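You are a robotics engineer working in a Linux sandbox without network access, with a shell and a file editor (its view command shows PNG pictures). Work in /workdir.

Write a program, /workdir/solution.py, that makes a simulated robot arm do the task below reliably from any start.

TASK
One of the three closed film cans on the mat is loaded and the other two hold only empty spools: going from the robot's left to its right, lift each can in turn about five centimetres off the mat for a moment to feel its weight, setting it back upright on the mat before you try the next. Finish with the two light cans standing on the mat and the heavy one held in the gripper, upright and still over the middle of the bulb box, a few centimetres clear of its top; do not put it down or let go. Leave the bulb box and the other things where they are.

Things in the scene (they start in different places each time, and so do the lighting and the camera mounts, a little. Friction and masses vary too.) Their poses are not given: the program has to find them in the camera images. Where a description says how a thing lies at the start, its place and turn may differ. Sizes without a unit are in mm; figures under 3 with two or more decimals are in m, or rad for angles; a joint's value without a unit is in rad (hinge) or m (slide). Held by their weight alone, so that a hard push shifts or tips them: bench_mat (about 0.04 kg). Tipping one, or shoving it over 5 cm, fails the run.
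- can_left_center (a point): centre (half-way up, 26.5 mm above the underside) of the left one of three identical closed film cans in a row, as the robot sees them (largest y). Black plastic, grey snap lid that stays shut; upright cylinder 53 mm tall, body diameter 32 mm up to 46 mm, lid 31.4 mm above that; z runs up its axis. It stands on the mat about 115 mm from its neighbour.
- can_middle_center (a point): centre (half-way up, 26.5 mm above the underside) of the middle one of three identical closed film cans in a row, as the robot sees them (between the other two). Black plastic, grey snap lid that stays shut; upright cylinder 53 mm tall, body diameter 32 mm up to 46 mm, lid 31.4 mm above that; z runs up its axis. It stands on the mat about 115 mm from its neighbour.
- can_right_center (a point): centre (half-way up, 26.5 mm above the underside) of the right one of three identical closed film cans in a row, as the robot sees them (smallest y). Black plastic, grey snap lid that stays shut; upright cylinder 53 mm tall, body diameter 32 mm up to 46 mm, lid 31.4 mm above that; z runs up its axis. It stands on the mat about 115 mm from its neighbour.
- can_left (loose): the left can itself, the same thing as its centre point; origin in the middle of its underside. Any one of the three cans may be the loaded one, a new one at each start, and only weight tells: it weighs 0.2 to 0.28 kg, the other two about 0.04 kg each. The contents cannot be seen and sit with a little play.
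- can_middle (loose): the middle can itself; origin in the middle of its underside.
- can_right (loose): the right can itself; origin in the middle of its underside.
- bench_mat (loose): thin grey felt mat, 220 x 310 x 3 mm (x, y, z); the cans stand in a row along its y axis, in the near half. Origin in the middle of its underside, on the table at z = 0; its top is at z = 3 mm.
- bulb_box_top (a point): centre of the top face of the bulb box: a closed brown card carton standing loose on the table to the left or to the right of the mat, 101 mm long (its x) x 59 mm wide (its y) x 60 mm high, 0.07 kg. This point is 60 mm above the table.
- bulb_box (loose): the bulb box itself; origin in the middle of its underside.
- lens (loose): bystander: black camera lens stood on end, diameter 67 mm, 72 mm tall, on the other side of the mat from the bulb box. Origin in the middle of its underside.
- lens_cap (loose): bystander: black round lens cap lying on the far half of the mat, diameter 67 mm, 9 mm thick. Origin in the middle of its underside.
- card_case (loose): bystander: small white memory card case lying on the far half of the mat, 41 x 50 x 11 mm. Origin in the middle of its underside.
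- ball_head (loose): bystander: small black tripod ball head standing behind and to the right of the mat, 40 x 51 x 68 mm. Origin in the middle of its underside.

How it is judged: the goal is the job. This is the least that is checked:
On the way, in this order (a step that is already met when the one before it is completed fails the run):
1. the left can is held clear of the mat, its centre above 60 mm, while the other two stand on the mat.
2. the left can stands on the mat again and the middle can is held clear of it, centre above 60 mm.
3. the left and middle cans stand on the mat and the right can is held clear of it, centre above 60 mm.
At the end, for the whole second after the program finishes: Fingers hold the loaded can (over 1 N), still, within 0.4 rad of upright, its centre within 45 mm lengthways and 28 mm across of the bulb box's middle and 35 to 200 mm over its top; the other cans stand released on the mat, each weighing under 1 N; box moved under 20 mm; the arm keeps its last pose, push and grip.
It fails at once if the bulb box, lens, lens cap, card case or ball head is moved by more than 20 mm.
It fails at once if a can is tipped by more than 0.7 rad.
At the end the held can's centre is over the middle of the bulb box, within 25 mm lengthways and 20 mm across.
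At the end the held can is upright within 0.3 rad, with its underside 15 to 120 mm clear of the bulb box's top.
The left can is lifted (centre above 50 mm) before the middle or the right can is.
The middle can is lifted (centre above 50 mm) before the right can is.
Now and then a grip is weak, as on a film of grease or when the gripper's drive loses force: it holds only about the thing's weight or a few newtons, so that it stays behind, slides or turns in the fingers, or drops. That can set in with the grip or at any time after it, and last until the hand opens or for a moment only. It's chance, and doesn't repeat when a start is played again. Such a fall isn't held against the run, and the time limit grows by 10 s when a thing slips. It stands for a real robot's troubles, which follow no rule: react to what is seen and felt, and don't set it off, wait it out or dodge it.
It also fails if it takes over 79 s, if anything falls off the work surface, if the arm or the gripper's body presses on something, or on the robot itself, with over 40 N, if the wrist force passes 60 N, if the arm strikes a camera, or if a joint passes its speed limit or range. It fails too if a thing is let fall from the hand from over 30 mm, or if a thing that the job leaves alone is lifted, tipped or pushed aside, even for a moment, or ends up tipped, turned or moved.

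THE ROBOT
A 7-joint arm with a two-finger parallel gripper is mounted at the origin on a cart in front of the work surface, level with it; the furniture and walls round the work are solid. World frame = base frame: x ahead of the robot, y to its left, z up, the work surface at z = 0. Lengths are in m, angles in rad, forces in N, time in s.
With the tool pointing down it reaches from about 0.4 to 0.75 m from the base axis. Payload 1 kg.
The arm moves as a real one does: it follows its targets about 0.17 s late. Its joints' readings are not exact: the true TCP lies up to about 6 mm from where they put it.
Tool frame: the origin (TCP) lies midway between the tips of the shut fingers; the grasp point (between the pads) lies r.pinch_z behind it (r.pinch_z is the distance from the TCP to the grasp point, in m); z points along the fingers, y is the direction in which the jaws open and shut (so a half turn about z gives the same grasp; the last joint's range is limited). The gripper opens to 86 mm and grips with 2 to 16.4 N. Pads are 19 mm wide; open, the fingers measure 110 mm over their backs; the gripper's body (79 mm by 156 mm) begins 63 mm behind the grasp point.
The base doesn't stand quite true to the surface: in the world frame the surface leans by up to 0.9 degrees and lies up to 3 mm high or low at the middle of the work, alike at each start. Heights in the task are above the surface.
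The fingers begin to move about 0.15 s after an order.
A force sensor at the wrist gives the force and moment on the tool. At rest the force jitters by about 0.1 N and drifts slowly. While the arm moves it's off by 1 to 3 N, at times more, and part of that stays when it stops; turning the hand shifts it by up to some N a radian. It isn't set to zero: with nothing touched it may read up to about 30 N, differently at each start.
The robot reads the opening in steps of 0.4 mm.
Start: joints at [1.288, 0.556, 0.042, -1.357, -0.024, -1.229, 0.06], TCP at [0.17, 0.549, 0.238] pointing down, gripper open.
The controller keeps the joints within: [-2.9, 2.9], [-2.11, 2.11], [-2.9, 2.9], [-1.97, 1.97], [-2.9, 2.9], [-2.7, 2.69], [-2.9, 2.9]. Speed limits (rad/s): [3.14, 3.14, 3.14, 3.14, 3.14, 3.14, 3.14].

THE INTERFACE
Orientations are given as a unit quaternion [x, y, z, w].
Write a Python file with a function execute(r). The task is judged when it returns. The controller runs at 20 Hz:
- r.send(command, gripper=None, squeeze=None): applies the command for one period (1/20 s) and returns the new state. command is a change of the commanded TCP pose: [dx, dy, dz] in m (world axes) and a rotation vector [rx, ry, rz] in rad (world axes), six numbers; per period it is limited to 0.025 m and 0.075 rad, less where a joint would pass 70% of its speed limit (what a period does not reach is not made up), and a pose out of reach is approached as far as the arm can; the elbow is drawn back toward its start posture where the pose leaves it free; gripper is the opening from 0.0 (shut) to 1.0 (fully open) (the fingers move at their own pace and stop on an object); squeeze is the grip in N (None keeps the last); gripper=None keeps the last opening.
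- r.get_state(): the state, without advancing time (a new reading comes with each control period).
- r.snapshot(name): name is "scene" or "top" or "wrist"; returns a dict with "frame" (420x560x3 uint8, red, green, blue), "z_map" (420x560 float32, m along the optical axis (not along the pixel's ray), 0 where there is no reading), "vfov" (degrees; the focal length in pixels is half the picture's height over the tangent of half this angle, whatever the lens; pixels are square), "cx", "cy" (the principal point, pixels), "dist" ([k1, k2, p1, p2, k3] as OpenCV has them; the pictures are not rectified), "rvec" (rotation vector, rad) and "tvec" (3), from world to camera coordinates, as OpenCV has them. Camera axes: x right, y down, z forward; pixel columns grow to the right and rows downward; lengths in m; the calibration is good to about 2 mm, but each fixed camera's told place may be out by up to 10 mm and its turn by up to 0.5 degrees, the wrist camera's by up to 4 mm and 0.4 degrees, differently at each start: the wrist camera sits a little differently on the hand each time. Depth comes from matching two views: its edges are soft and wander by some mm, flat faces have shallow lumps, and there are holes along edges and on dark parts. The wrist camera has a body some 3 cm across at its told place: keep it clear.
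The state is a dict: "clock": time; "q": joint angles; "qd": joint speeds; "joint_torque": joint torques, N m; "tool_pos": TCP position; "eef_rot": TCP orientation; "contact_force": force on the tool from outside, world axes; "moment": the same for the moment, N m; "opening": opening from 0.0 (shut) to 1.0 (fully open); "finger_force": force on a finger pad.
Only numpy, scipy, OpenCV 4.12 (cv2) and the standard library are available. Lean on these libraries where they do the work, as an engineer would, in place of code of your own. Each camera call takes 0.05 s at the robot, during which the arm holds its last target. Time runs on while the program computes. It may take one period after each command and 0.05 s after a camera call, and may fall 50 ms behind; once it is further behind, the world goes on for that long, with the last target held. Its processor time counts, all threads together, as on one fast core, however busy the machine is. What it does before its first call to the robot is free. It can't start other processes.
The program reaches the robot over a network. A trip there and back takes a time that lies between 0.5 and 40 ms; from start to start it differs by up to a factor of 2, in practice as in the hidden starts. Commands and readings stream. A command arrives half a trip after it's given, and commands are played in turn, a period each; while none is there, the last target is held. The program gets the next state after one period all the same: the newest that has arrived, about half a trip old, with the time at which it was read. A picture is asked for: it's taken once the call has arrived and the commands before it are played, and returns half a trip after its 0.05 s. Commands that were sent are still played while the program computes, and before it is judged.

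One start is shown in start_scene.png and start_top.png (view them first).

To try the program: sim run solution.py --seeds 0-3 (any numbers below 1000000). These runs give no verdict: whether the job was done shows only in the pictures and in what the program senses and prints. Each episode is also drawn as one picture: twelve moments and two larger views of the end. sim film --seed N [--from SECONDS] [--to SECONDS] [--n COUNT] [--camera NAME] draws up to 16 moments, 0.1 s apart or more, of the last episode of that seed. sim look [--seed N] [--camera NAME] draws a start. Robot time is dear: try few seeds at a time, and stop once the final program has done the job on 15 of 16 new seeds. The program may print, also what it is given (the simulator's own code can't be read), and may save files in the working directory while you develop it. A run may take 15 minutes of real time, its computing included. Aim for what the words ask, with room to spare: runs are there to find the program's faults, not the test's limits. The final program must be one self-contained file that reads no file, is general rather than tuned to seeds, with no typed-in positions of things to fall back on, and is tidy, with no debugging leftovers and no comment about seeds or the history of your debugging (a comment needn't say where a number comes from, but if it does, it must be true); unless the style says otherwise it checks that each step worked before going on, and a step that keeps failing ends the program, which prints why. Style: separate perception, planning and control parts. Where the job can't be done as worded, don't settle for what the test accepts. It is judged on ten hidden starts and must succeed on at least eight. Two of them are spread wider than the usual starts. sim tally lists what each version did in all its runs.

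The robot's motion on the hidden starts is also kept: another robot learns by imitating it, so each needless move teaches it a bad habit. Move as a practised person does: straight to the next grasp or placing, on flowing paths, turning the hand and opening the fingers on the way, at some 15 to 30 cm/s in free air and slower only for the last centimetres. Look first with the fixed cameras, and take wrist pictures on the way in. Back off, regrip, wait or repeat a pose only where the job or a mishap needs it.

View /workdir/start_scene.png

View /workdir/start_top.png

```bash
cd /workdir; ls -la; sim --help; sim run --help; sim look --help; sim film --help; python3 -V; nproc
```

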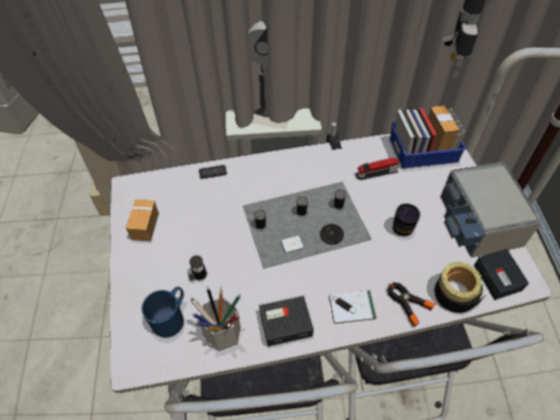

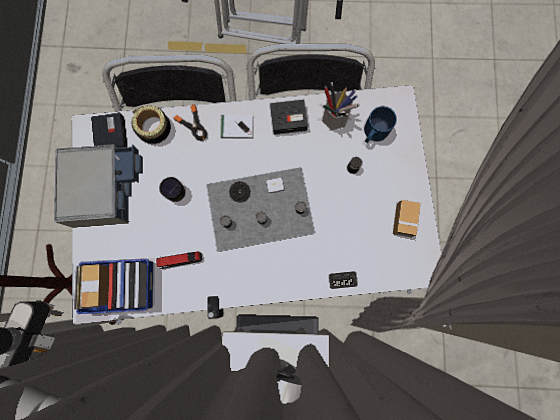

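```text
total 696
drwxr-xr-x  3 agent agent   4096 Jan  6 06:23 .
drwxr-xr-x 23 root  root    4096 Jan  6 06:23 ..
drwxr-xr-x  2 agent agent   4096 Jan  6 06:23 pics
-rw-r--r--  1 agent agent 302631 Jan  1  1970 start_scene.png
-rw-r--r--  1 agent agent 396804 Jan  1  1970 start_top.png
usage: sim [-h] {run,look,film,tally} ...

positional arguments:
  {run,look,film,tally}

options:
  -h, --help            show this help message and exit
usage: sim run [-h] [--seeds SEEDS] [--film] program

positional arguments:
  program

options:
  -h, --help     show this help message and exit
  --seeds SEEDS
  --film
usage: sim look [-h] [--seed SEED] [--camera CAMERA]

options:
  -h, --help       show this help message and exit
  --seed SEED
  --camera CAMERA
usage: sim film [-h] [--seed SEED] [--from START] [--to STOP] [--n N]
                [--camera CAMERA]

options:
  -h, --help       show this help message and exit
  --seed SEED
  --from START
  --to STOP
  --n N
  --camera CAMERA
Python 3.13.15
4
```

```bash
cd /workdir; mkdir -p data; cat > cap.py <<'E'
import pickle, time, numpy as np, os
def execute(r):
    s=r.get_state()
    d={n:r.snapshot(n) for n in("scene","top","wrist")}
    d['top2']=r.snapshot('top')
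    d['state']=s
    k=len(os.listdir('/workdir/data'))
    pickle.dump(d,open(f'/workdir/data/cap_{time.time():.3f}_{os.getpid()}.pkl','wb'))
    print(s, r.pinch_z, [a for a in dir(r) if a[0]!='_'])
    for n in("scene","top","wrist"):
        print(n,{k:v for k,v in d[n].items() if k not in('frame','z_map')})
E
sim run cap.py --seeds 0-3; ls data pics; sim tally
```

```text
seed 0: ran (1.54 s)
  peaks (forces smoothed over 0.04 s; joint_speed as a share of its limit): {'wrist_N': 0.16, 'joint_speed': 0.0}
  printed:
    {'clock': 0.0, 'q': array([ 1.28734995,  0.55586766,  0.04349683, -1.35713755, -0.02166798,
           -1.22933909,  0.06033042]), 'qd': array([-6.44649244e-03, -1.23932032e-03, -4.10207171e-03,  1.61160168e-03,
           -3.59208192e-04,  2.01556078e-03,  3.51748926e-05]), 'joint_torque': array([ 1.11834222e-01, -4.01418382e+01, -1.61487569e+00,  1.25496740e+01,
           -6.26427174e-01, -2.21378142e-02,  6.34143435e-02]), 'tool_pos': array([0.16874146, 0.54962998, 0.23821727]), 'eef_rot': array([ 0.8047042 ,  0.5936746 , -0.00090189, -0.00089628]), 'contact_force': array([  6.24950497,  12.06010296, -20.20376912]), 'moment': array([ 0.30833291, -0.38203858, -0.13411584]), 'finger_force': 0.0, 'opening': 0.9988543371522095} 0.0115 ['Unreachable', 'get_state', 'pinch_z', 'send', 'snapshot']
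    scene {'vfov': 48.83292268040421, 'cx': 279.9784993939978, 'cy': 211.4922394007212, 'dist': array([-0.13463377,  0.        ,  0.        ,  0.        ,  0.        ]), 'rvec': array([ 1.89594107,  1.75622959, -0.62467087]), 'tvec': array([-0.01183185, -0.3656597 ,  1.61630608])}
    top {'vfov': 50.826059591704336, 'cx': 283.03841370659813, 'cy': 203.34521804963907, 'dist': array([0.04126922, 0.        , 0.        , 0.        , 0.        ]), 'rvec': array([ 2.10618388, -2.12201589,  0.21869187]), 'tvec': array([0.00236425, 0.56287341, 1.26687138])}
    wrist {'vfov': 48.962483401455415, 'cx': 278.24241538224567, 'cy': 206.45269307416837, 'dist': array([-0.15164396,  0.        ,  0.        ,  0.        ,  0.        ]), 'rvec': array([-2.81738408,  0.4236088 ,  0.0658978 ]), 'tvec': array([0.02102582, 0.51089339, 0.55646218])}
seed 1: ran (1.54 s)
  peaks (forces smoothed over 0.04 s; joint_speed as a share of its limit): {'wrist_N': 0.16, 'joint_speed': 0.0}
  printed:
    {'clock': 0.0, 'q': array([ 1.2873694 ,  0.55588548,  0.04346971, -1.35715691, -0.02166248,
           -1.22928765,  0.06029198]), 'qd': array([-0.00619469, -0.00059984, -0.00081684,  0.00310124, -0.00014306,
            0.00070852,  0.0005285 ]), 'joint_torque': array([ 1.21030694e-01, -4.00734077e+01, -1.58197866e+00,  1.26311328e+01,
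           -5.65470167e-01,  4.14428616e-03,  6.23429061e-02]), 'tool_pos': array([0.16874325, 0.54963415, 0.23820184]), 'eef_rot': array([ 0.80469431,  0.59368801, -0.00089401, -0.00089753]), 'contact_force': array([  1.8093634 , -11.46262945,  -5.20888105]), 'moment': array([-0.1299262 ,  0.03206651, -0.12815628]), 'finger_force': 0.0, 'opening': 0.9988543371522095} 0.0115 ['Unreachable', 'get_state', 'pinch_z', 'send', 'snapshot']
    scene {'vfov': 48.83292268040421, 'cx': 279.9784993939978, 'cy': 211.4922394007212, 'dist': array([-0.13463377,  0.        ,  0.        ,  0.        ,  0.        ]), 'rvec': array([ 1.89759001,  1.78628679, -0.59224845]), 'tvec': array([-0.03196238, -0.42579573,  1.61427824])}
    top {'vfov': 50.826059591704336, 'cx': 283.03841370659813, 'cy': 203.34521804963907, 'dist': array([0.04126922, 0.        , 0.        , 0.        , 0.        ]), 'rvec': array([ 2.10767479, -2.14775455,  0.19525477]), 'tvec': array([-0.00364032,  0.52586458,  1.27340291])}
    wrist {'vfov': 48.962483401455415, 'cx': 278.24241538224567, 'cy': 206.45269307416837, 'dist': array([-0.15164396,  0.        ,  0.        ,  0.        ,  0.        ]), 'rvec': array([-2.81738408,  0.4236088 ,  0.0658978 ]), 'tvec': array([0.02102416, 0.51089246, 0.55646513])}
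seed 2: ran (1.57 s)
  peaks (forces smoothed over 0.04 s; joint_speed as a share of its limit): {'wrist_N': 0.16, 'joint_speed': 0.0}
  printed:
    {'clock': 0.0, 'q': array([ 1.28739557,  0.55588615,  0.04348222, -1.35713936, -0.02168364,
           -1.22927205,  0.06030494]), 'qd': array([-3.65115617e-03,  8.71944736e-05, -1.64407443e-03,  3.56258765e-04,
           -3.55627479e-04, -1.70092813e-04, -3.77744855e-06]), 'joint_torque': array([ 1.10599710e-01, -4.01362191e+01, -1.68425343e+00,  1.25489276e+01,
           -6.07679913e-01, -1.74935346e-02, -1.06040448e-02]), 'tool_pos': array([0.16873218, 0.54965213, 0.23820749]), 'eef_rot': array([ 0.80468526,  0.5937003 , -0.00087714, -0.00090286]), 'contact_force': array([ -0.46682524,  -4.39643792, -17.32911564]), 'moment': array([ 0.13646282,  0.2458597 , -0.06704559]), 'finger_force': 0.0, 'opening': 0.9988543371522095} 0.0115 ['Unreachable', 'get_state', 'pinch_z', 'send', 'snapshot']
    scene {'vfov': 48.83292268040421, 'cx': 279.9784993939978, 'cy': 211.4922394007212, 'dist': array([-0.13463377,  0.        ,  0.        ,  0.        ,  0.        ]), 'rvec': array([ 1.87397588,  1.80391892, -0.59475277]), 'tvec': array([ 0.00323325, -0.39631354,  1.60714811])}
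    top {'vfov': 50.826059591704336, 'cx': 283.03841370659813, 'cy': 203.34521804963907, 'dist': array([0.04126922, 0.        , 0.        , 0.        , 0.        ]), 'rvec': array([ 2.07972785, -2.14413528,  0.20667292]), 'tvec': array([0.00398663, 0.54917961, 1.29676806])}
    wrist {'vfov': 48.962483401455415, 'cx': 278.24241538224567, 'cy': 206.45269307416837, 'dist': array([-0.15164396,  0.        ,  0.        ,  0.        ,  0.        ]), 'rvec': array([-2.81740644,  0.4235747 ,  0.06590701]), 'tvec': array([0.02102247, 0.51089676, 0.55647024])}
seed 3: ran (1.57 s)
  peaks (forces smoothed over 0.04 s; joint_speed as a share of its limit): {'wrist_N': 0.16, 'joint_speed': 0.0}
  printed:
    {'clock': 0.0, 'q': array([ 1.28737671,  0.55588265,  0.0434628 , -1.35714157, -0.02163631,
           -1.2292979 ,  0.06031108]), 'qd': array([-0.00454998,  0.00042704, -0.00301581,  0.00075718, -0.00118987,
           -0.00164624, -0.00022833]), 'joint_torque': array([ 1.80074489e-01, -4.01069969e+01, -1.64852663e+00,  1.24864332e+01,
           -6.09458981e-01,  2.22252359e-02,  7.66246409e-02]), 'tool_pos': array([0.16873594, 0.54963858, 0.23820781]), 'eef_rot': array([ 0.80470224,  0.59367725, -0.00089771, -0.00090798]), 'contact_force': array([ 5.6819105 , -0.03446319,  0.50792849]), 'moment': array([ 0.0014331 , -0.07741518, -0.04457865]), 'finger_force': 0.0, 'opening': 0.9988543371522095} 0.0115 ['Unreachable', 'get_state', 'pinch_z', 'send', 'snapshot']
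    scene {'vfov': 48.83292268040421, 'cx': 279.9784993939978, 'cy': 211.4922394007212, 'dist': array([-0.13463377,  0.        ,  0.        ,  0.        ,  0.        ]), 'rvec': array([ 1.87676342,  1.78811661, -0.5995313 ]), 'tvec': array([-0.02139848, -0.3875094 ,  1.62029531])}
    top {'vfov': 50.826059591704336, 'cx': 283.03841370659813, 'cy': 203.34521804963907, 'dist': array([0.04126922, 0.        , 0.        , 0.        , 0.        ]), 'rvec': array([ 2.10897499, -2.13531416,  0.19772492]), 'tvec': array([-0.01027221,  0.54412712,  1.2959204 ])}
    wrist {'vfov': 48.962483401455415, 'cx': 278.24241538224567, 'cy': 206.45269307416837, 'dist': array([-0.15164396,  0.        ,  0.        ,  0.        ,  0.        ]), 'rvec': array([-2.81740644,  0.4235747 ,  0.06590701]), 'tvec': array([0.02102918, 0.51090071, 0.55646281])}
4 run
data:
cap_1799216658.379_881.pkl
cap_1799216658.444_878.pkl
cap_1799216658.459_876.pkl
cap_1799216658.978_882.pkl

pics:
version 1, cap.py: 4 runs, on seeds 0-3; peak wrist force 0 N, highest fall 0 mm, largest shift of a thing to be left alone 0 mm
The program as it stands hasn't run.
```

```bash
cd /workdir; for s in 4 5 6 7 8 9 10 11 12 13 14 15; do sim look --seed $s --camera top; done; ls pics
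cat > v.py <<'E'
import pickle,glob,cv2,numpy as np
from scipy.spatial.transform import Rotation as R
def cloud(s):
    h,w=s['z_map'].shape; f=h/2/np.tan(np.radians(s['vfov'])/2)
    K=np.array([[f,0,s['cx']],[0,f,s['cy']],[0,0,1]])
    u,v=np.meshgrid(np.arange(w),np.arange(h))
    n=cv2.undistortPoints(np.stack([u,v],-1).reshape(-1,1,2).astype(np.float32),K,s['dist']).reshape(h,w,2)
    p=np.dstack([n,np.ones((h,w))])*s['z_map'][...,None]
    Rm=cv2.Rodrigues(s['rvec'])[0]
    return (p-s['tvec'])@Rm
if __name__=='__main__':
  for i,f in enumerate(sorted(glob.glob('data/cap*'))):
    d=pickle.load(open(f,'rb'))
    rows=[]
    for n in('top','scene'):
        s=d[n];P=cloud(s)
        print(n,-cv2.Rodrigues(s['rvec'])[0].T@s['tvec'])
        z=cv2.applyColorMap(np.clip((P[...,2]+.02)/.11*255,0,255).astype(np.uint8),cv2.COLORMAP_JET); z[s['z_map']==0]=0
        rows.append(np.vstack([cv2.resize(a[110:310,100:460],None,fx=2.7,fy=2.7,interpolation=cv2.INTER_NEAREST) for a in(s['frame'][...,::-1],z)]))
    cv2.imwrite(f'data/v{i}.png',np.hstack(rows))
  s=d['wrist'];Rc=cv2.Rodrigues(s['rvec'])[0];c=-Rc.T@s['tvec'];Rt=R.from_quat(d['state']['eef_rot']).as_matrix()
  print(Rt,Rt.T@(c-d['state']['tool_pos']),Rt.T@Rc.T)
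  cv2.imwrite('data/w.png',s['frame'][...,::-1])
E
python3 v.py
```

```text
picture: /workdir/pics/look_1.png
picture: /workdir/pics/look_2.png
picture: /workdir/pics/look_3.png
picture: /workdir/pics/look_4.png
picture: /workdir/pics/look_5.png
picture: /workdir/pics/look_6.png
picture: /workdir/pics/look_7.png
picture: /workdir/pics/look_8.png
picture: /workdir/pics/look_9.png
picture: /workdir/pics/look_10.png
picture: /workdir/pics/look_11.png
picture: /workdir/pics/look_12.png
look_1.png
look_10.png
look_11.png
look_12.png
look_2.png
look_3.png
look_4.png
look_5.png
look_6.png
look_7.png
look_8.png
look_9.png
top [ 0.27786579 -0.01773509  1.38047007]
scene [ 1.2860783  -0.07039151  1.03973437]
top [ 0.28828009 -0.00829529  1.34719248]
scene [ 1.30995971 -0.05376083  1.03408566]
top [2.93406544e-01 8.84838514e-04 1.35488265e+00]
scene [ 1.29205172 -0.07331414  1.03514237]
top [ 0.29268472 -0.01791178  1.3746288 ]
scene [ 1.29690628 -0.05781233  1.04435156]
[[ 2.95093040e-01  9.55465192e-01 -2.52286376e-03]
 [ 9.55468452e-01 -2.95093003e-01  3.95411612e-04]
 [-3.66677412e-04 -2.52719995e-03 -9.99996739e-01]] [ 0.075735   -0.02017758 -0.14545368] [[ 8.05913231e-04 -9.56799463e-01 -2.90747551e-01]
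 [ 9.99999541e-01  6.20189759e-04  7.30928368e-04]
 [-5.19033216e-04 -2.90748007e-01  9.56799523e-01]]
```

```bash
cd /workdir; python3 -c "
import cv2,numpy as np
im=[cv2.imread(f'pics/look_{i}.png') for i in range(1,13)];print(im[0].shape)
im=[cv2.resize(i,(560,420))[70:340,40:480] for i in im]
cv2.imwrite('data/m.png',np.vstack([np.hstack(im[i*4:i*4+4]) for i in range(3)]))"
```

View /workdir/data/m.png

View /workdir/data/v0.png

View /workdir/data/w.png

```text
(420, 560, 3)
```

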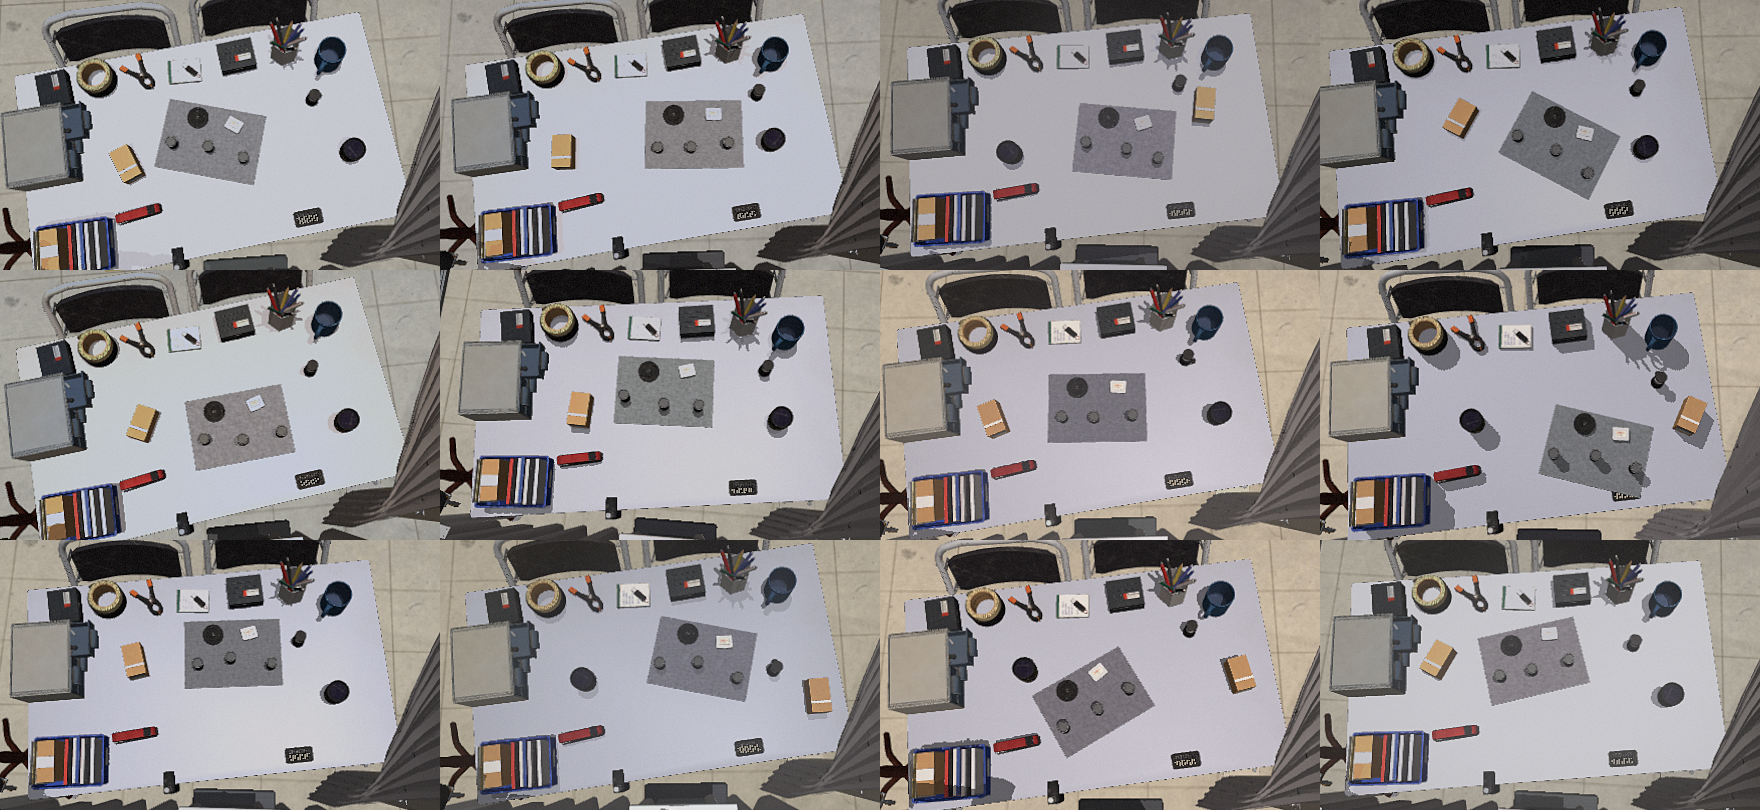

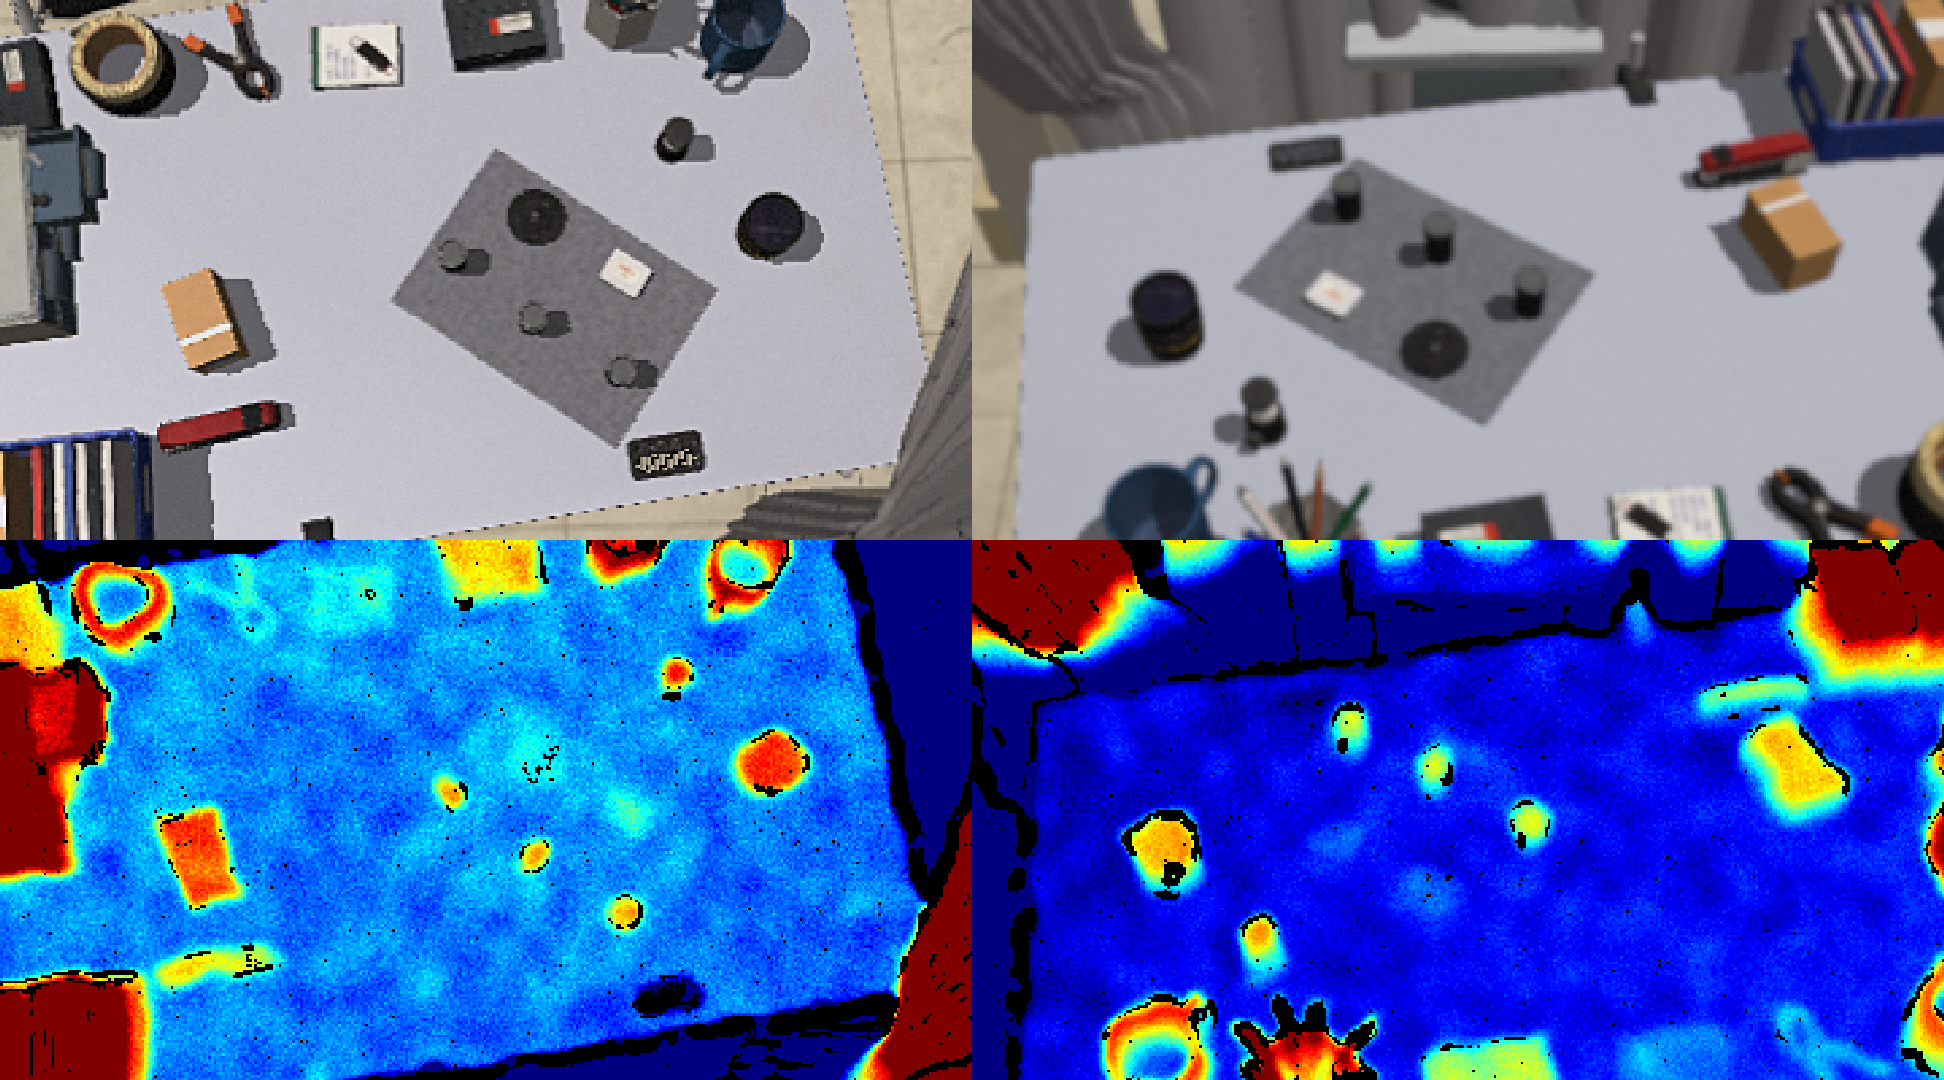

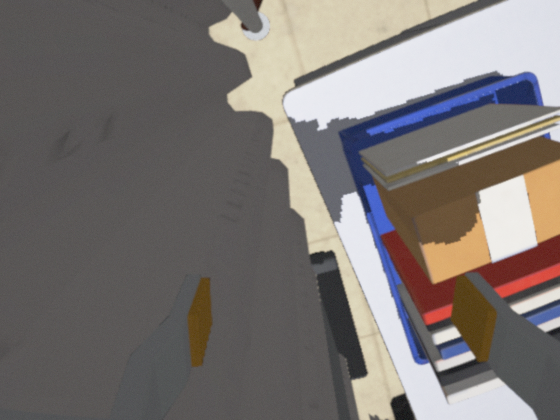

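```bash
cd /workdir; cat > v2.py <<'E'
from v import *
d=pickle.load(open(sorted(glob.glob('data/cap*'))[0],'rb'))
res=.002
H=np.full((750,900),-1.);C=np.zeros((750,900,3),np.uint8)
for n in('top','scene','wrist'):
    s=d[n];P=cloud(s);m=(s['z_map']>0)&(P[...,2]<0.9);p=P[m];c=s['frame'][m][:,::-1]
    o=np.argsort(p[:,2]);p=p[o];c=c[o]
    i=((1.1-p[:,0])/res).astype(int);j=((.9-p[:,1])/res).astype(int)
    k=(i>=0)&(i<749)&(j>=0)&(j<899);i,j,p,c=i[k],j[k],p[k],c[k]
    for a in(0,1):
      for b in (0,1):
        u=p[:,2]>H[i+a,j+b]
        H[i[u]+a,j[u]+b]=p[u,2];C[i[u]+a,j[u]+b]=c[u]
z=cv2.applyColorMap(np.clip((H+.02)/.42*255,0,255).astype(np.uint8),cv2.COLORMAP_JET);z[H<-.1]=0
for im in(z,C):
  for x in np.arange(-.3,1.1,.1): cv2.line(im,(0,int((1.1-x)/res)),(900,int((1.1-x)/res)),(90,90,90),1);cv2.putText(im,f'{x:.1f}',(0,int((1.1-x)/res)),0,.4,(255,255,255))
  for y in np.arange(-.8,.9,.1): cv2.line(im,(int((.9-y)/res),0),(int((.9-y)/res),750),(90,90,90),1);cv2.putText(im,f'{y:.1f}',(int((.9-y)/res),12),0,.4,(255,255,255))
cv2.imwrite('data/h.png',np.hstack([C,z]))
E
python3 v2.py; sim film --seed 0 --n 2; sim look --camera foo
```

View /workdir/data/h.png

```text
picture: /workdir/pics/part_0_0.png
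refused: cameras: scene, top, wrist
```

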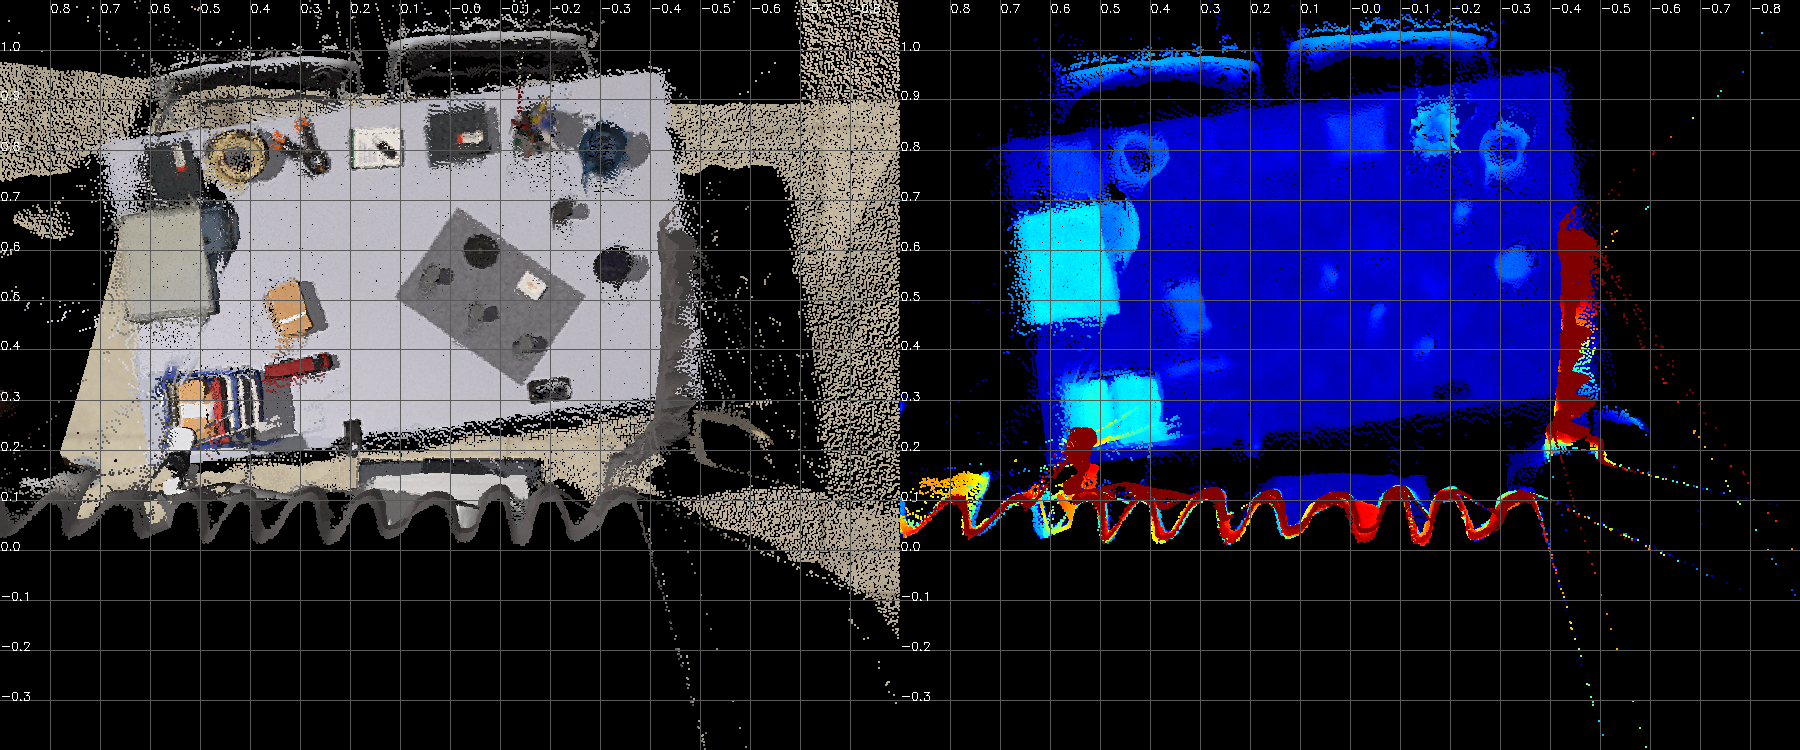

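```bash
cd /workdir; cat > p1.py <<'E'
from v import *
import time
def analyse(s):
    P=cloud(s);ok=s['z_map']>0
    r=np.hypot(P[...,0],P[...,1]);zone=ok&(r>.3)&(r<.85)&(P[...,0]>.25)
    p=P[zone&(abs(P[...,2])<.04)][::7]
    A=np.c_[p[:,:2],np.ones(len(p))];c=np.array([0,0,np.median(p[:,2])])
    for t in(.015,.008,.005,.005):
        k=abs(A@c-p[:,2])<t;c=np.linalg.lstsq(A[k],p[k,2],rcond=None)[0]
    H=P[...,2]-P[...,0]*c[0]-P[...,1]*c[1]-c[2]
    print(' plane',c.round(4),c@[.5,0,1])
    m=(zone&(H>.03)).astype(np.uint8)
    n,L=cv2.connectedComponents(m)
    hsv=cv2.cvtColor(s['frame'],cv2.COLOR_RGB2HSV)
    for i in range(1,n):
        k=L==i
        if k.sum()<10: continue
        top=np.percentile(H[k],85)
        if top>.09: continue
        q=k&(H>top-.012)
        rect=cv2.minAreaRect((P[q][:,:2]*1000).astype(np.float32))
        print('  ',k.sum(),q.sum(),P[q].mean(0).round(4),round(top,4),np.round(rect[1]),np.median(hsv[q],0))
if __name__=='__main__':
  for f in sorted(glob.glob('data/cap*')):
    d=pickle.load(open(f,'rb'))
    for n in('top','top2','scene'):
        print(n);analyse(d[n])
    z=d['wrist']['z_map'];print(z[z>0].min(), z[320,200],z[315,472])
E
python3 p1.py
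```

```text
top
 plane [0.0082 0.003  0.004 ] 0.008165966744422827
   250 124 [ 0.8193 -0.1616  0.0886] 0.0796 [74. 30.] [15. 26. 80.]
   545 490 [ 0.8229 -0.0183  0.053 ] 0.0463 [ 57. 108.] [90. 13. 60.]
   221 94 [ 0.7728 -0.2868  0.0819] 0.0753 [45. 53.] [105.  131.5  50. ]
   68 31 [0.7449 0.4045 0.0729] 0.0639 [ 7. 36.] [20. 92. 74.]
   99 48 [ 0.6801 -0.2231  0.0699] 0.0642 [23. 23.] [15.  23.  56.5]
   425 310 [ 0.5712 -0.3235  0.0704] 0.0659 [55. 66.] [130.  64.  40.]
   69 50 [0.5503 0.0384 0.0555] 0.0509 [29. 18.] [ 15.  10. 101.]
   709 544 [0.4861 0.3192 0.0673] 0.0619 [97. 59.] [ 15. 124. 205.]
   76 55 [ 0.4772 -0.055   0.0547] 0.0516 [18. 32.] [ 15.  10. 101.]
   90 70 [ 0.4098 -0.1528  0.0538] 0.0509 [25. 30.] [15. 10. 99.]
   269 247 [0.3658 0.3129 0.0467] 0.0434 [ 28. 119.] [  1. 176. 145.]
top2
 plane [0.008  0.003  0.0042] 0.008239098318088707
   265 113 [ 0.8205 -0.1685  0.0917] 0.0829 [71. 28.] [17. 26. 69.]
   544 469 [ 0.8212 -0.0233  0.0549] 0.0487 [62. 97.] [90. 13. 60.]
   227 112 [ 0.7717 -0.2871  0.0805] 0.0735 [63. 44.] [105.  132.   50.5]
   81 34 [0.7489 0.3966 0.0739] 0.0648 [ 6. 45.] [19.5 92.  76.5]
   92 54 [ 0.6785 -0.2274  0.0687] 0.0632 [23. 26.] [15.  26.  57.5]
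   402 291 [ 0.5708 -0.3219  0.0702] 0.0657 [55. 63.] [131.  64.  41.]
   83 60 [0.5521 0.036  0.0576] 0.053 [33. 19.] [ 15.  10. 100.]
   649 491 [0.4839 0.3177 0.0658] 0.0599 [98. 54.] [ 15. 123. 205.]
   90 61 [ 0.4773 -0.0557  0.0538] 0.05 [22. 27.] [ 15.  10. 100.]
   87 58 [ 0.4101 -0.1517  0.0536] 0.0505 [24. 22.] [ 13.5  10.  100. ]
   344 296 [0.3672 0.3122 0.0482] 0.045 [ 34. 122.] [  1. 175. 145.]
scene
 plane [ 0.0086  0.0073 -0.0124] -0.00806860430922629
   221 57 [ 0.2643 -0.5607  0.0775] 0.0867 [77. 13.] [19. 43. 94.]
   242 231 [0.3591 0.3086 0.0314] 0.0428 [ 32. 123.] [  0. 186. 119.]
   124 82 [ 0.3995 -0.1367  0.0388] 0.0524 [36. 26.] [26.5  5.  91. ]
   797 537 [0.4807 0.3255 0.0519] 0.0609 [107.  67.] [ 15. 135. 186.]
   131 86 [ 0.4601 -0.0493  0.0386] 0.0514 [25. 45.] [17.5  5.  93. ]
   144 107 [0.5382 0.0451 0.0408] 0.0523 [30. 43.] [15.  3. 90.]
   424 310 [ 0.5654 -0.3169  0.0554] 0.0683 [67. 54.] [129.  71.  42.]
   187 89 [ 0.6719 -0.2184  0.0544] 0.0657 [32. 23.] [10. 18. 56.]
   66 40 [0.7392 0.4111 0.0614] 0.0676 [12. 47.] [ 20. 101. 180.]
   590 233 [ 0.7653 -0.3022  0.0673] 0.0778 [71. 76.] [106. 127.  61.]
   12 10 [ 0.7563 -0.1151  0.0333] 0.0447 [ 9. 20.] [120.   13.5 176. ]
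   1165 1094 [ 0.8179 -0.0097  0.0389] 0.0474 [ 73. 110.] [100.  14.  59.]
   14 7 [ 0.8377 -0.1196  0.0558] 0.0627 [1. 6.] [158.   8. 136.]
0.07689336 0.1344419 0.14418799
top
 plane [ 0.0032  0.0062 -0.0061] -0.004470478813558118
   759 701 [ 0.8158 -0.0096  0.0403] 0.0474 [ 72. 111.] [30. 13. 56.]
   310 140 [ 0.8057 -0.1538  0.0776] 0.0832 [73. 34.] [16. 33. 76.]
   224 103 [ 0.7611 -0.2754  0.0652] 0.0732 [64. 47.] [104. 126.  38.]
   189 109 [0.7349 0.4096 0.0622] 0.0665 [19. 66.] [20. 97. 89.]
   123 65 [ 0.6563 -0.2423  0.0535] 0.0621 [30. 23.] [15. 32. 55.]
   719 540 [0.584  0.3633 0.0563] 0.0616 [99. 60.] [ 15. 128. 181.]
   316 235 [ 0.5417 -0.3192  0.0608] 0.0704 [46. 58.] [133.  65.  40.]
   80 47 [0.5174 0.0899 0.0492] 0.0571 [21. 21.] [15. 20. 95.]
   97 59 [ 0.4922 -0.0257  0.0453] 0.0532 [27. 22.] [17. 21. 95.]
   111 75 [ 0.4509 -0.122   0.0438] 0.053 [30. 27.] [17. 19. 96.]
   345 270 [0.3504 0.3226 0.0391] 0.0467 [ 31. 116.] [  1. 178. 137.]
top2
 plane [ 0.0051  0.0057 -0.0071] -0.004612427926262412
   298 120 [ 0.8104 -0.1549  0.08  ] 0.0849 [78. 38.] [17. 37. 75.]
   745 676 [ 0.8132 -0.0102  0.0414] 0.048 [ 72. 105.] [30. 13. 56.]
   200 85 [ 0.7619 -0.2753  0.0652] 0.0724 [49. 42.] [104. 125.  46.]
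   19 12 [ 0.7715 -0.3233  0.047 ] 0.0559 [ 6. 23.] [105.  117.5  37. ]
   225 130 [0.7371 0.4005 0.0647] 0.069 [20. 66.] [20.  98.  87.5]
   123 61 [ 0.6575 -0.2413  0.0565] 0.0646 [26. 25.] [15. 35. 55.]
   707 533 [0.5849 0.3653 0.055 ] 0.0602 [ 62. 100.] [ 15. 128. 181.]
   382 279 [ 0.5427 -0.3172  0.0596] 0.0694 [56. 59.] [131.  62.  38.]
   71 46 [0.5165 0.0943 0.0461] 0.0536 [19. 23.] [17.5 21.  95. ]
   102 65 [ 0.487  -0.025   0.0456] 0.0538 [30. 21.] [17. 21. 94.]
   134 102 [ 0.4532 -0.12    0.0422] 0.0515 [33. 34.] [17. 19. 94.]
   321 289 [0.3533 0.316  0.0368] 0.0448 [ 31. 117.] [  1. 179. 138.]
scene
 plane [ 0.0077  0.0059 -0.0087] -0.004794465377799378
   194 194 [0.3658 0.2999 0.0318] 0.04 [ 34. 113.] [  1. 190. 135.]
   108 71 [ 0.4632 -0.1298  0.0421] 0.0523 [37. 23.] [21. 22. 93.]
   124 90 [ 0.5005 -0.0404  0.0447] 0.054 [28. 37.] [20. 23. 91.]
   139 93 [0.5283 0.0856 0.0462] 0.0541 [38. 29.] [20. 23. 90.]
   839 595 [0.6057 0.3508 0.0538] 0.059 [104.  62.] [ 16. 145. 189.]
   512 342 [ 0.5568 -0.3328  0.0572] 0.0665 [68. 59.] [133.  52.  40.]
   191 107 [ 0.6773 -0.2553  0.0547] 0.0626 [35. 27.] [17. 35. 58.]
   52 38 [0.7473 0.397  0.0629] 0.0667 [10. 51.] [ 20. 107. 183.]
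   405 163 [ 0.7709 -0.3052  0.0704] 0.0772 [66. 45.] [104. 121.  58.]
   929 877 [ 0.8221 -0.0193  0.0408] 0.0461 [ 66. 104.] [30. 12. 58.]
0.07507937 0.15354466 0.13427716
top
 plane [ 0.0059  0.0024 -0.0097] -0.006696588275775635
   234 103 [ 0.8162 -0.1767  0.0764] 0.0826 [73. 28.] [15. 19. 87.]
   615 564 [ 0.8201 -0.027   0.0382] 0.0469 [117.  58.] [100.  14.  59.]
   133 67 [ 0.7806 -0.2931  0.0663] 0.0751 [59. 25.] [105. 131.  61.]
   139 81 [ 0.6809 -0.246   0.0546] 0.0642 [28. 32.] [15. 21. 56.]
   739 549 [0.6374 0.2976 0.0526] 0.0612 [ 61. 101.] [ 15. 120. 189.]
   473 325 [ 0.5572 -0.2992  0.0577] 0.0679 [59. 64.] [129.  61.  41.]
   105 64 [0.554  0.1873 0.0466] 0.0567 [30. 24.] [15.   7.  96.5]
   91 69 [0.5021 0.0783 0.0399] 0.05 [22. 29.] [20.  8. 94.]
   78 54 [ 0.4757 -0.0473  0.0449] 0.0552 [21. 26.] [15.  8. 97.]
   287 287 [0.3694 0.3028 0.0309] 0.0416 [ 25. 124.] [  1. 172. 142.]
top2
 plane [ 0.0074  0.002  -0.0105] -0.006788942721116058
   248 97 [ 0.8186 -0.1678  0.0813] 0.0872 [60. 30.] [15. 21. 86.]
   582 542 [ 0.8205 -0.0255  0.0387] 0.0471 [111.  58.] [99. 14. 60.]
   190 86 [ 0.7782 -0.2948  0.0641] 0.0714 [58. 33.] [105.  132.5  57. ]
   159 72 [ 0.6823 -0.248   0.0579] 0.066 [25. 32.] [19. 19. 56.]
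   715 520 [0.6341 0.2976 0.0537] 0.063 [63. 99.] [ 15. 120. 189.]
   430 330 [ 0.556  -0.2999  0.0561] 0.0664 [61. 64.] [129.  62.  41.]
   104 66 [0.5527 0.1849 0.0451] 0.055 [28. 24.] [15.   8.  96.5]
   113 71 [0.5052 0.0808 0.0441] 0.0543 [30. 24.] [23.  8. 97.]
   97 67 [ 0.4718 -0.05    0.045 ] 0.0559 [22. 32.] [18.  8. 97.]
   277 276 [0.3689 0.3049 0.0309] 0.0421 [ 26. 120.] [  1. 172. 143.]
scene
 plane [-0.0009  0.0072  0.0026] 0.00216612389387241
   256 245 [0.3457 0.3125 0.0432] 0.0429 [ 33. 119.] [177. 157. 138.]
   140 100 [ 0.4572 -0.044   0.0523] 0.0542 [28. 42.] [113.5   7.   97. ]
   100 65 [0.4909 0.0866 0.052 ] 0.053 [19. 38.] [110.   5. 100.]
   108 77 [0.5327 0.1966 0.0532] 0.0531 [20. 42.] [120.   5.  98.]
   646 446 [ 0.5447 -0.2936  0.0663] 0.0691 [80. 61.] [120.  29.  69.]
   833 630 [0.629  0.2981 0.0617] 0.0604 [ 56. 105.] [ 15. 120. 185.]
   220 96 [ 0.6609 -0.2404  0.0628] 0.0651 [26. 30.] [120.   7.  75.]
   90 67 [0.739  0.4101 0.0698] 0.0685 [13. 56.] [ 18. 105. 174.]
   10 6 [ 0.7147 -0.2717  0.0468] 0.0473 [ 8. 11.] [113.   23.5 177. ]
   455 202 [ 0.7579 -0.31    0.0765] 0.0793 [31. 78.] [108.  64.  74.]
   96 32 [ 0.7981 -0.2649  0.0746] 0.0762 [ 8. 22.] [108.   75.5  76. ]
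   10 7 [ 0.76   -0.1401  0.0468] 0.0481 [ 5. 16.] [112.  22. 182.]
   28 22 [ 0.7572 -0.2141  0.0447] 0.0472 [28. 18.] [115.5  20.  191.5]
   1230 1162 [ 0.8165 -0.0139  0.0465] 0.0476 [ 79. 110.] [108.  17.  77.]
   34 11 [ 0.8334 -0.1295  0.0719] 0.0727 [ 3. 20.] [ 20.   9. 112.]
0.081224516 0.13175263 0.1441155
top
 plane [ 0.0073 -0.0058  0.0047] 0.00832538098787955
   288 134 [ 0.8105 -0.1738  0.0924] 0.0824 [80. 34.] [18. 17. 74.]
   682 643 [ 0.8147 -0.0271  0.0512] 0.0448 [ 85. 103.] [110.  17.  58.]
   200 100 [ 0.7699 -0.2934  0.0802] 0.0712 [68. 38.] [106.  134.5  41. ]
   159 101 [0.7459 0.3899 0.0652] 0.0606 [18. 66.] [ 20.  86. 124.]
   131 57 [ 0.6748 -0.2435  0.076 ] 0.0676 [24. 25.] [13. 19. 54.]
   664 510 [0.5894 0.3009 0.0643] 0.0604 [96. 56.] [ 14. 118. 183.]
   444 334 [ 0.5907 -0.3103  0.0757] 0.0681 [60. 65.] [130.  70.  40.]
   59 45 [ 0.5007 -0.0571  0.0522] 0.0475 [22. 21.] [135.   5.  96.]
   82 54 [ 0.499  -0.1586  0.0564] 0.0511 [20. 26.] [141.5   5.   95.5]
   98 68 [0.4763 0.0682 0.0572] 0.053 [22. 31.] [150.    7.   95.5]
   297 297 [0.3553 0.2997 0.0434] 0.0419 [ 32. 123.] [  1. 173. 139.]
top2
 plane [ 0.0041 -0.0057  0.0063] 0.008313383546510551
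   268 126 [ 0.8116 -0.1747  0.0915] 0.0827 [75. 28.] [20.  16.5 74.5]
   662 608 [ 0.8157 -0.0256  0.0518] 0.0462 [ 80. 102.] [110.  17.  59.]
   186 81 [ 0.7689 -0.2978  0.0798] 0.0712 [66. 27.] [106. 135.  42.]
   187 109 [0.7471 0.3865 0.0658] 0.0615 [18. 75.] [ 20.  86. 113.]
   107 59 [ 0.6774 -0.2412  0.0742] 0.0671 [27. 25.] [15. 19. 54.]
   681 509 [0.5904 0.2999 0.0627] 0.0594 [96. 59.] [ 14. 118. 183.]
   371 295 [ 0.5878 -0.3068  0.0777] 0.0707 [59. 57.] [130.  71.  41.]
   65 48 [ 0.5014 -0.0563  0.0538] 0.0483 [20. 25.] [140.    7.5  96. ]
   72 50 [ 0.4977 -0.1628  0.0554] 0.0493 [20. 27.] [146.5   7.   96. ]
   96 59 [0.4735 0.0668 0.0568] 0.0526 [28. 20.] [140.   6.  96.]
   279 279 [0.3588 0.2913 0.0429] 0.0408 [ 26. 123.] [  0. 173. 139.]
scene
 plane [ 0.0081 -0.0053 -0.0012] 0.0028686910434082315
   266 238 [0.3688 0.2971 0.0393] 0.0437 [ 33. 119.] [  0.  179.5 130. ]
   109 77 [0.477  0.0705 0.0519] 0.0535 [25. 32.] [90.  3. 91.]
   136 87 [ 0.5098 -0.151   0.0519] 0.0518 [26. 39.] [90.  3. 91.]
   100 68 [ 0.5135 -0.0515  0.05  ] 0.05 [22. 35.] [90.  3. 90.]
   821 601 [0.6084 0.3031 0.0579] 0.0589 [104.  62.] [ 16. 132. 180.]
   548 379 [ 0.6055 -0.3015  0.0707] 0.0685 [66. 59.] [128.  64.  43.]
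   254 124 [ 0.6897 -0.2311  0.0697] 0.0668 [37. 25.] [15.  12.5 56. ]
   79 41 [0.7493 0.393  0.0647] 0.0654 [ 9. 63.] [ 21.  95. 167.]
   401 174 [ 0.774  -0.3044  0.0784] 0.0746 [47. 63.] [106. 130.  43.]
   972 932 [ 0.8217 -0.0229  0.048 ] 0.0458 [ 67. 108.] [102.  18.  62.]
0.072429664 0.13610268 0.14111927
```

```bash
cd /workdir; cat > ex1.py <<'E'
import pickle, time, os, itertools, numpy as np, cv2
from scipy.spatial.transform import Rotation as R
def cloud(s):
    h,w=s['z_map'].shape; f=h/2/np.tan(np.radians(s['vfov'])/2)
    K=np.array([[f,0,s['cx']],[0,f,s['cy']],[0,0,1]])
    key=s['vfov']
    if key not in C:
        u,v=np.meshgrid(np.arange(w),np.arange(h))
        n=cv2.undistortPoints(np.stack([u,v],-1).reshape(-1,1,2).astype(np.float32),K,s['dist']).reshape(h,w,2)
        C[key]=np.dstack([n,np.ones((h,w))]).astype(np.float32)
    return (C[key]*s['z_map'][...,None]-s['tvec'].astype(np.float32))@cv2.Rodrigues(s['rvec'])[0].astype(np.float32)
C={}
def survey(s):
    P=cloud(s);ok=s['z_map']>0
    r=np.hypot(P[...,0],P[...,1]);zone=ok&(r>.3)&(r<.85)&(P[...,0]>.25)
    p=P[zone&(abs(P[...,2])<.04)][::7]
    A=np.c_[p[:,:2],np.ones(len(p))];c=np.array([0,0,np.median(p[:,2])])
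    for t in(.015,.008,.005,.005):
        k=abs(A@c-p[:,2])<t;c=np.linalg.lstsq(A[k],p[k,2],rcond=None)[0]
    H=P[...,2]-P[...,0]*c[0]-P[...,1]*c[1]-c[2]
    n,L=cv2.connectedComponents((zone&(H>.03)).astype(np.uint8))
    hsv=cv2.cvtColor(s['frame'],cv2.COLOR_RGB2HSV);cans=[]
    for i in range(1,n):
        k=L==i
        if k.sum()<30: continue
        top=np.percentile(H[k],85);q=k&(H>top-.012);col=np.median(hsv[q],0)
        if k.sum()<160 and .044<top<.061: cans.append(P[q].mean(0)[:2])
        if k.sum()>450 and .05<top<.07 and col[1]>80 and 8<col[0]<20: box=P[q].mean(0)[:2]
    best=min(itertools.permutations(cans,3),key=lambda t:abs(np.linalg.norm(t[0]-t[1])-.115)+abs(np.linalg.norm(t[2]-t[1])-.115)+abs(np.linalg.norm(t[2]-t[0])-.23))
    return sorted(best,key=lambda p:-p[1]),box
def execute(r):
    s=r.get_state();log=[];pics=[]
    G=dict(p=s['tool_pos'].copy(),R=R.from_quat(s['eef_rot']),s=s,tag='')
    def snap(n,tag):
        im=r.snapshot(n);pics.append((tag,n,im,r.get_state(),G['p'].copy()));return im
    def step(p=None,Rn=None,g=None,sq=None):
        p=G['p'] if p is None else p;Rn=G['R'] if Rn is None else Rn
        G['s']=r.send(np.r_[p-G['p'],(Rn*G['R'].inv()).as_rotvec()],g,sq);G['p']=np.array(p);G['R']=Rn
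        log.append(dict(G['s'],cmd=G['p'],tag=G['tag']))
    def move(p,T,Rn=None,g=None,shots=()):
        p0,R0=G['p'],G['R'];rv=np.zeros(3) if Rn is None else (Rn*R0.inv()).as_rotvec();n=int(T*20)
        for i in range(1,n+1):
            u=i/n;u=u*u*(3-2*u);step(p0+(np.array(p)-p0)*u,R.from_rotvec(rv*u)*R0,g)
            if i in shots: snap('wrist',G['tag']+f'_mv{i}')
    def wait(T,g=None,sq=None):
        for i in range(int(T*20)): step(g=g,sq=sq)
    try:
        cans,box=survey(snap('top','start'));snap('scene','start');cloud(snap('wrist','start'));print(cans,box)
        d=cans[0]-cans[2];yaw=min(np.arctan2(d[1],d[0]),1.6)
        Rg=R.from_euler('z',yaw)*R.from_euler('x',np.pi)
        G['tag']='in';move([*cans[0],.21],2.5,Rg,.75,shots=(40,46))
        Z=[]
        for i,c in enumerate(cans):
            G['tag']=f'hover{i}';move([*c,.09],1.0,shots=(10,15));wait(.4)
            im=snap('wrist',f'hover{i}');P=cloud(im)
            k=(im['z_map']>0)&(np.hypot(P[...,0]-c[0],P[...,1]-c[1])<.04)&(P[...,2]>.04)&(P[...,2]<.075)
            top=np.percentile(P[k][:,2],70);k&=P[...,2]>top-.004
            c=P[k].mean(0);print(i,c,top);g=np.array([c[0],c[1],top-.033]);Z.append(g)
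            G['tag']=f'down{i}';move(g,.8);G['tag']=f'base{i}';wait(.8);snap('wrist',f'open{i}')
            G['tag']=f'close{i}';wait(1.0,0.,14);snap('wrist',f'closed{i}')
            G['tag']=f'lift{i}';move(g+[0,0,.05],.6);G['tag']=f'hold{i}';wait(1.5);snap('wrist',f'held{i}')
            if i==2:
                G['tag']='carry';move(g+[0,0,.12],.6);move([*box,g[2]+.11],2.,shots=(25,30,35));wait(1);snap('wrist','box');snap('top','box');snap('scene','box');break
            G['tag']=f'lower{i}';move(g,.7);G['tag']=f'set{i}';wait(.6)
            G['tag']=f'rel{i}';wait(1.0,.75)
            G['tag']=f'up{i}';move(g+[0,0,.065],.6)
    finally:
        pickle.dump(dict(log=log,pics=pics),open(f'/workdir/data/ex_{cans[0][0]:.3f}_{cans[0][1]:.3f}.pkl','wb'))
E
sim run ex1.py --seeds 0-2; ls data
```

```text
seed 0: ran (33.32 s)
  peaks (forces smoothed over 0.04 s; joint_speed as a share of its limit): {'wrist_N': 3.82, 'joint_speed': 0.2}
  printed:
    [array([0.55139464, 0.1858735 ], dtype=float32), array([0.5054565 , 0.07843495], dtype=float32), array([ 0.47399598, -0.04824514], dtype=float32)] [0.6383199 0.2950901]
    0 [0.54739076 0.18133324 0.05684747] 0.0571625
    1 [0.50207704 0.07527446 0.05657936] 0.05683107
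    2 [ 0.46820807 -0.05429018  0.05615424] 0.056488197
seed 1: ran (33.32 s)
  peaks (forces smoothed over 0.04 s; joint_speed as a share of its limit): {'wrist_N': 3.86, 'joint_speed': 0.25}
  printed:
    [array([0.5165848 , 0.09297359], dtype=float32), array([ 0.48918927, -0.02662318], dtype=float32), array([ 0.45297727, -0.12058754], dtype=float32)] [0.58252895 0.3660972 ]
    0 [0.51882625 0.07984873 0.0567041 ] 0.057004698
    1 [ 0.49152598 -0.04065121  0.05657455] 0.056859314
    2 [ 0.4575349  -0.13494338  0.05633184] 0.056604944
seed 2: ran (33.43 s)
  peaks (forces smoothed over 0.04 s; joint_speed as a share of its limit): {'wrist_N': 5.51, 'joint_speed': 0.25}
  printed:
    [array([0.55144566, 0.03774438], dtype=float32), array([ 0.47566384, -0.05382046], dtype=float32), array([ 0.41348785, -0.15164933], dtype=float32)] [0.48493245 0.31816065]
    0 [0.54289883 0.02896765 0.05526038] 0.05553537
    1 [ 0.46738505 -0.06042393  0.05466287] 0.054958142
    2 [ 0.4047388  -0.15754694  0.05423939] 0.054583564
seed 0 drawn, picture: /workdir/pics/film_7_0.png
seed 1 drawn, picture: /workdir/pics/film_7_1.png
seed 2 drawn, picture: /workdir/pics/film_7_2.png
3 run
cap_1799216658.379_881.pkl
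cap_1799216658.444_878.pkl
cap_1799216658.459_876.pkl
cap_1799216658.978_882.pkl
ex_0.517_0.093.pkl
ex_0.551_0.038.pkl
ex_0.551_0.186.pkl
h.png
m.png
v0.png
v1.png
v2.png
v3.png
w.png
```

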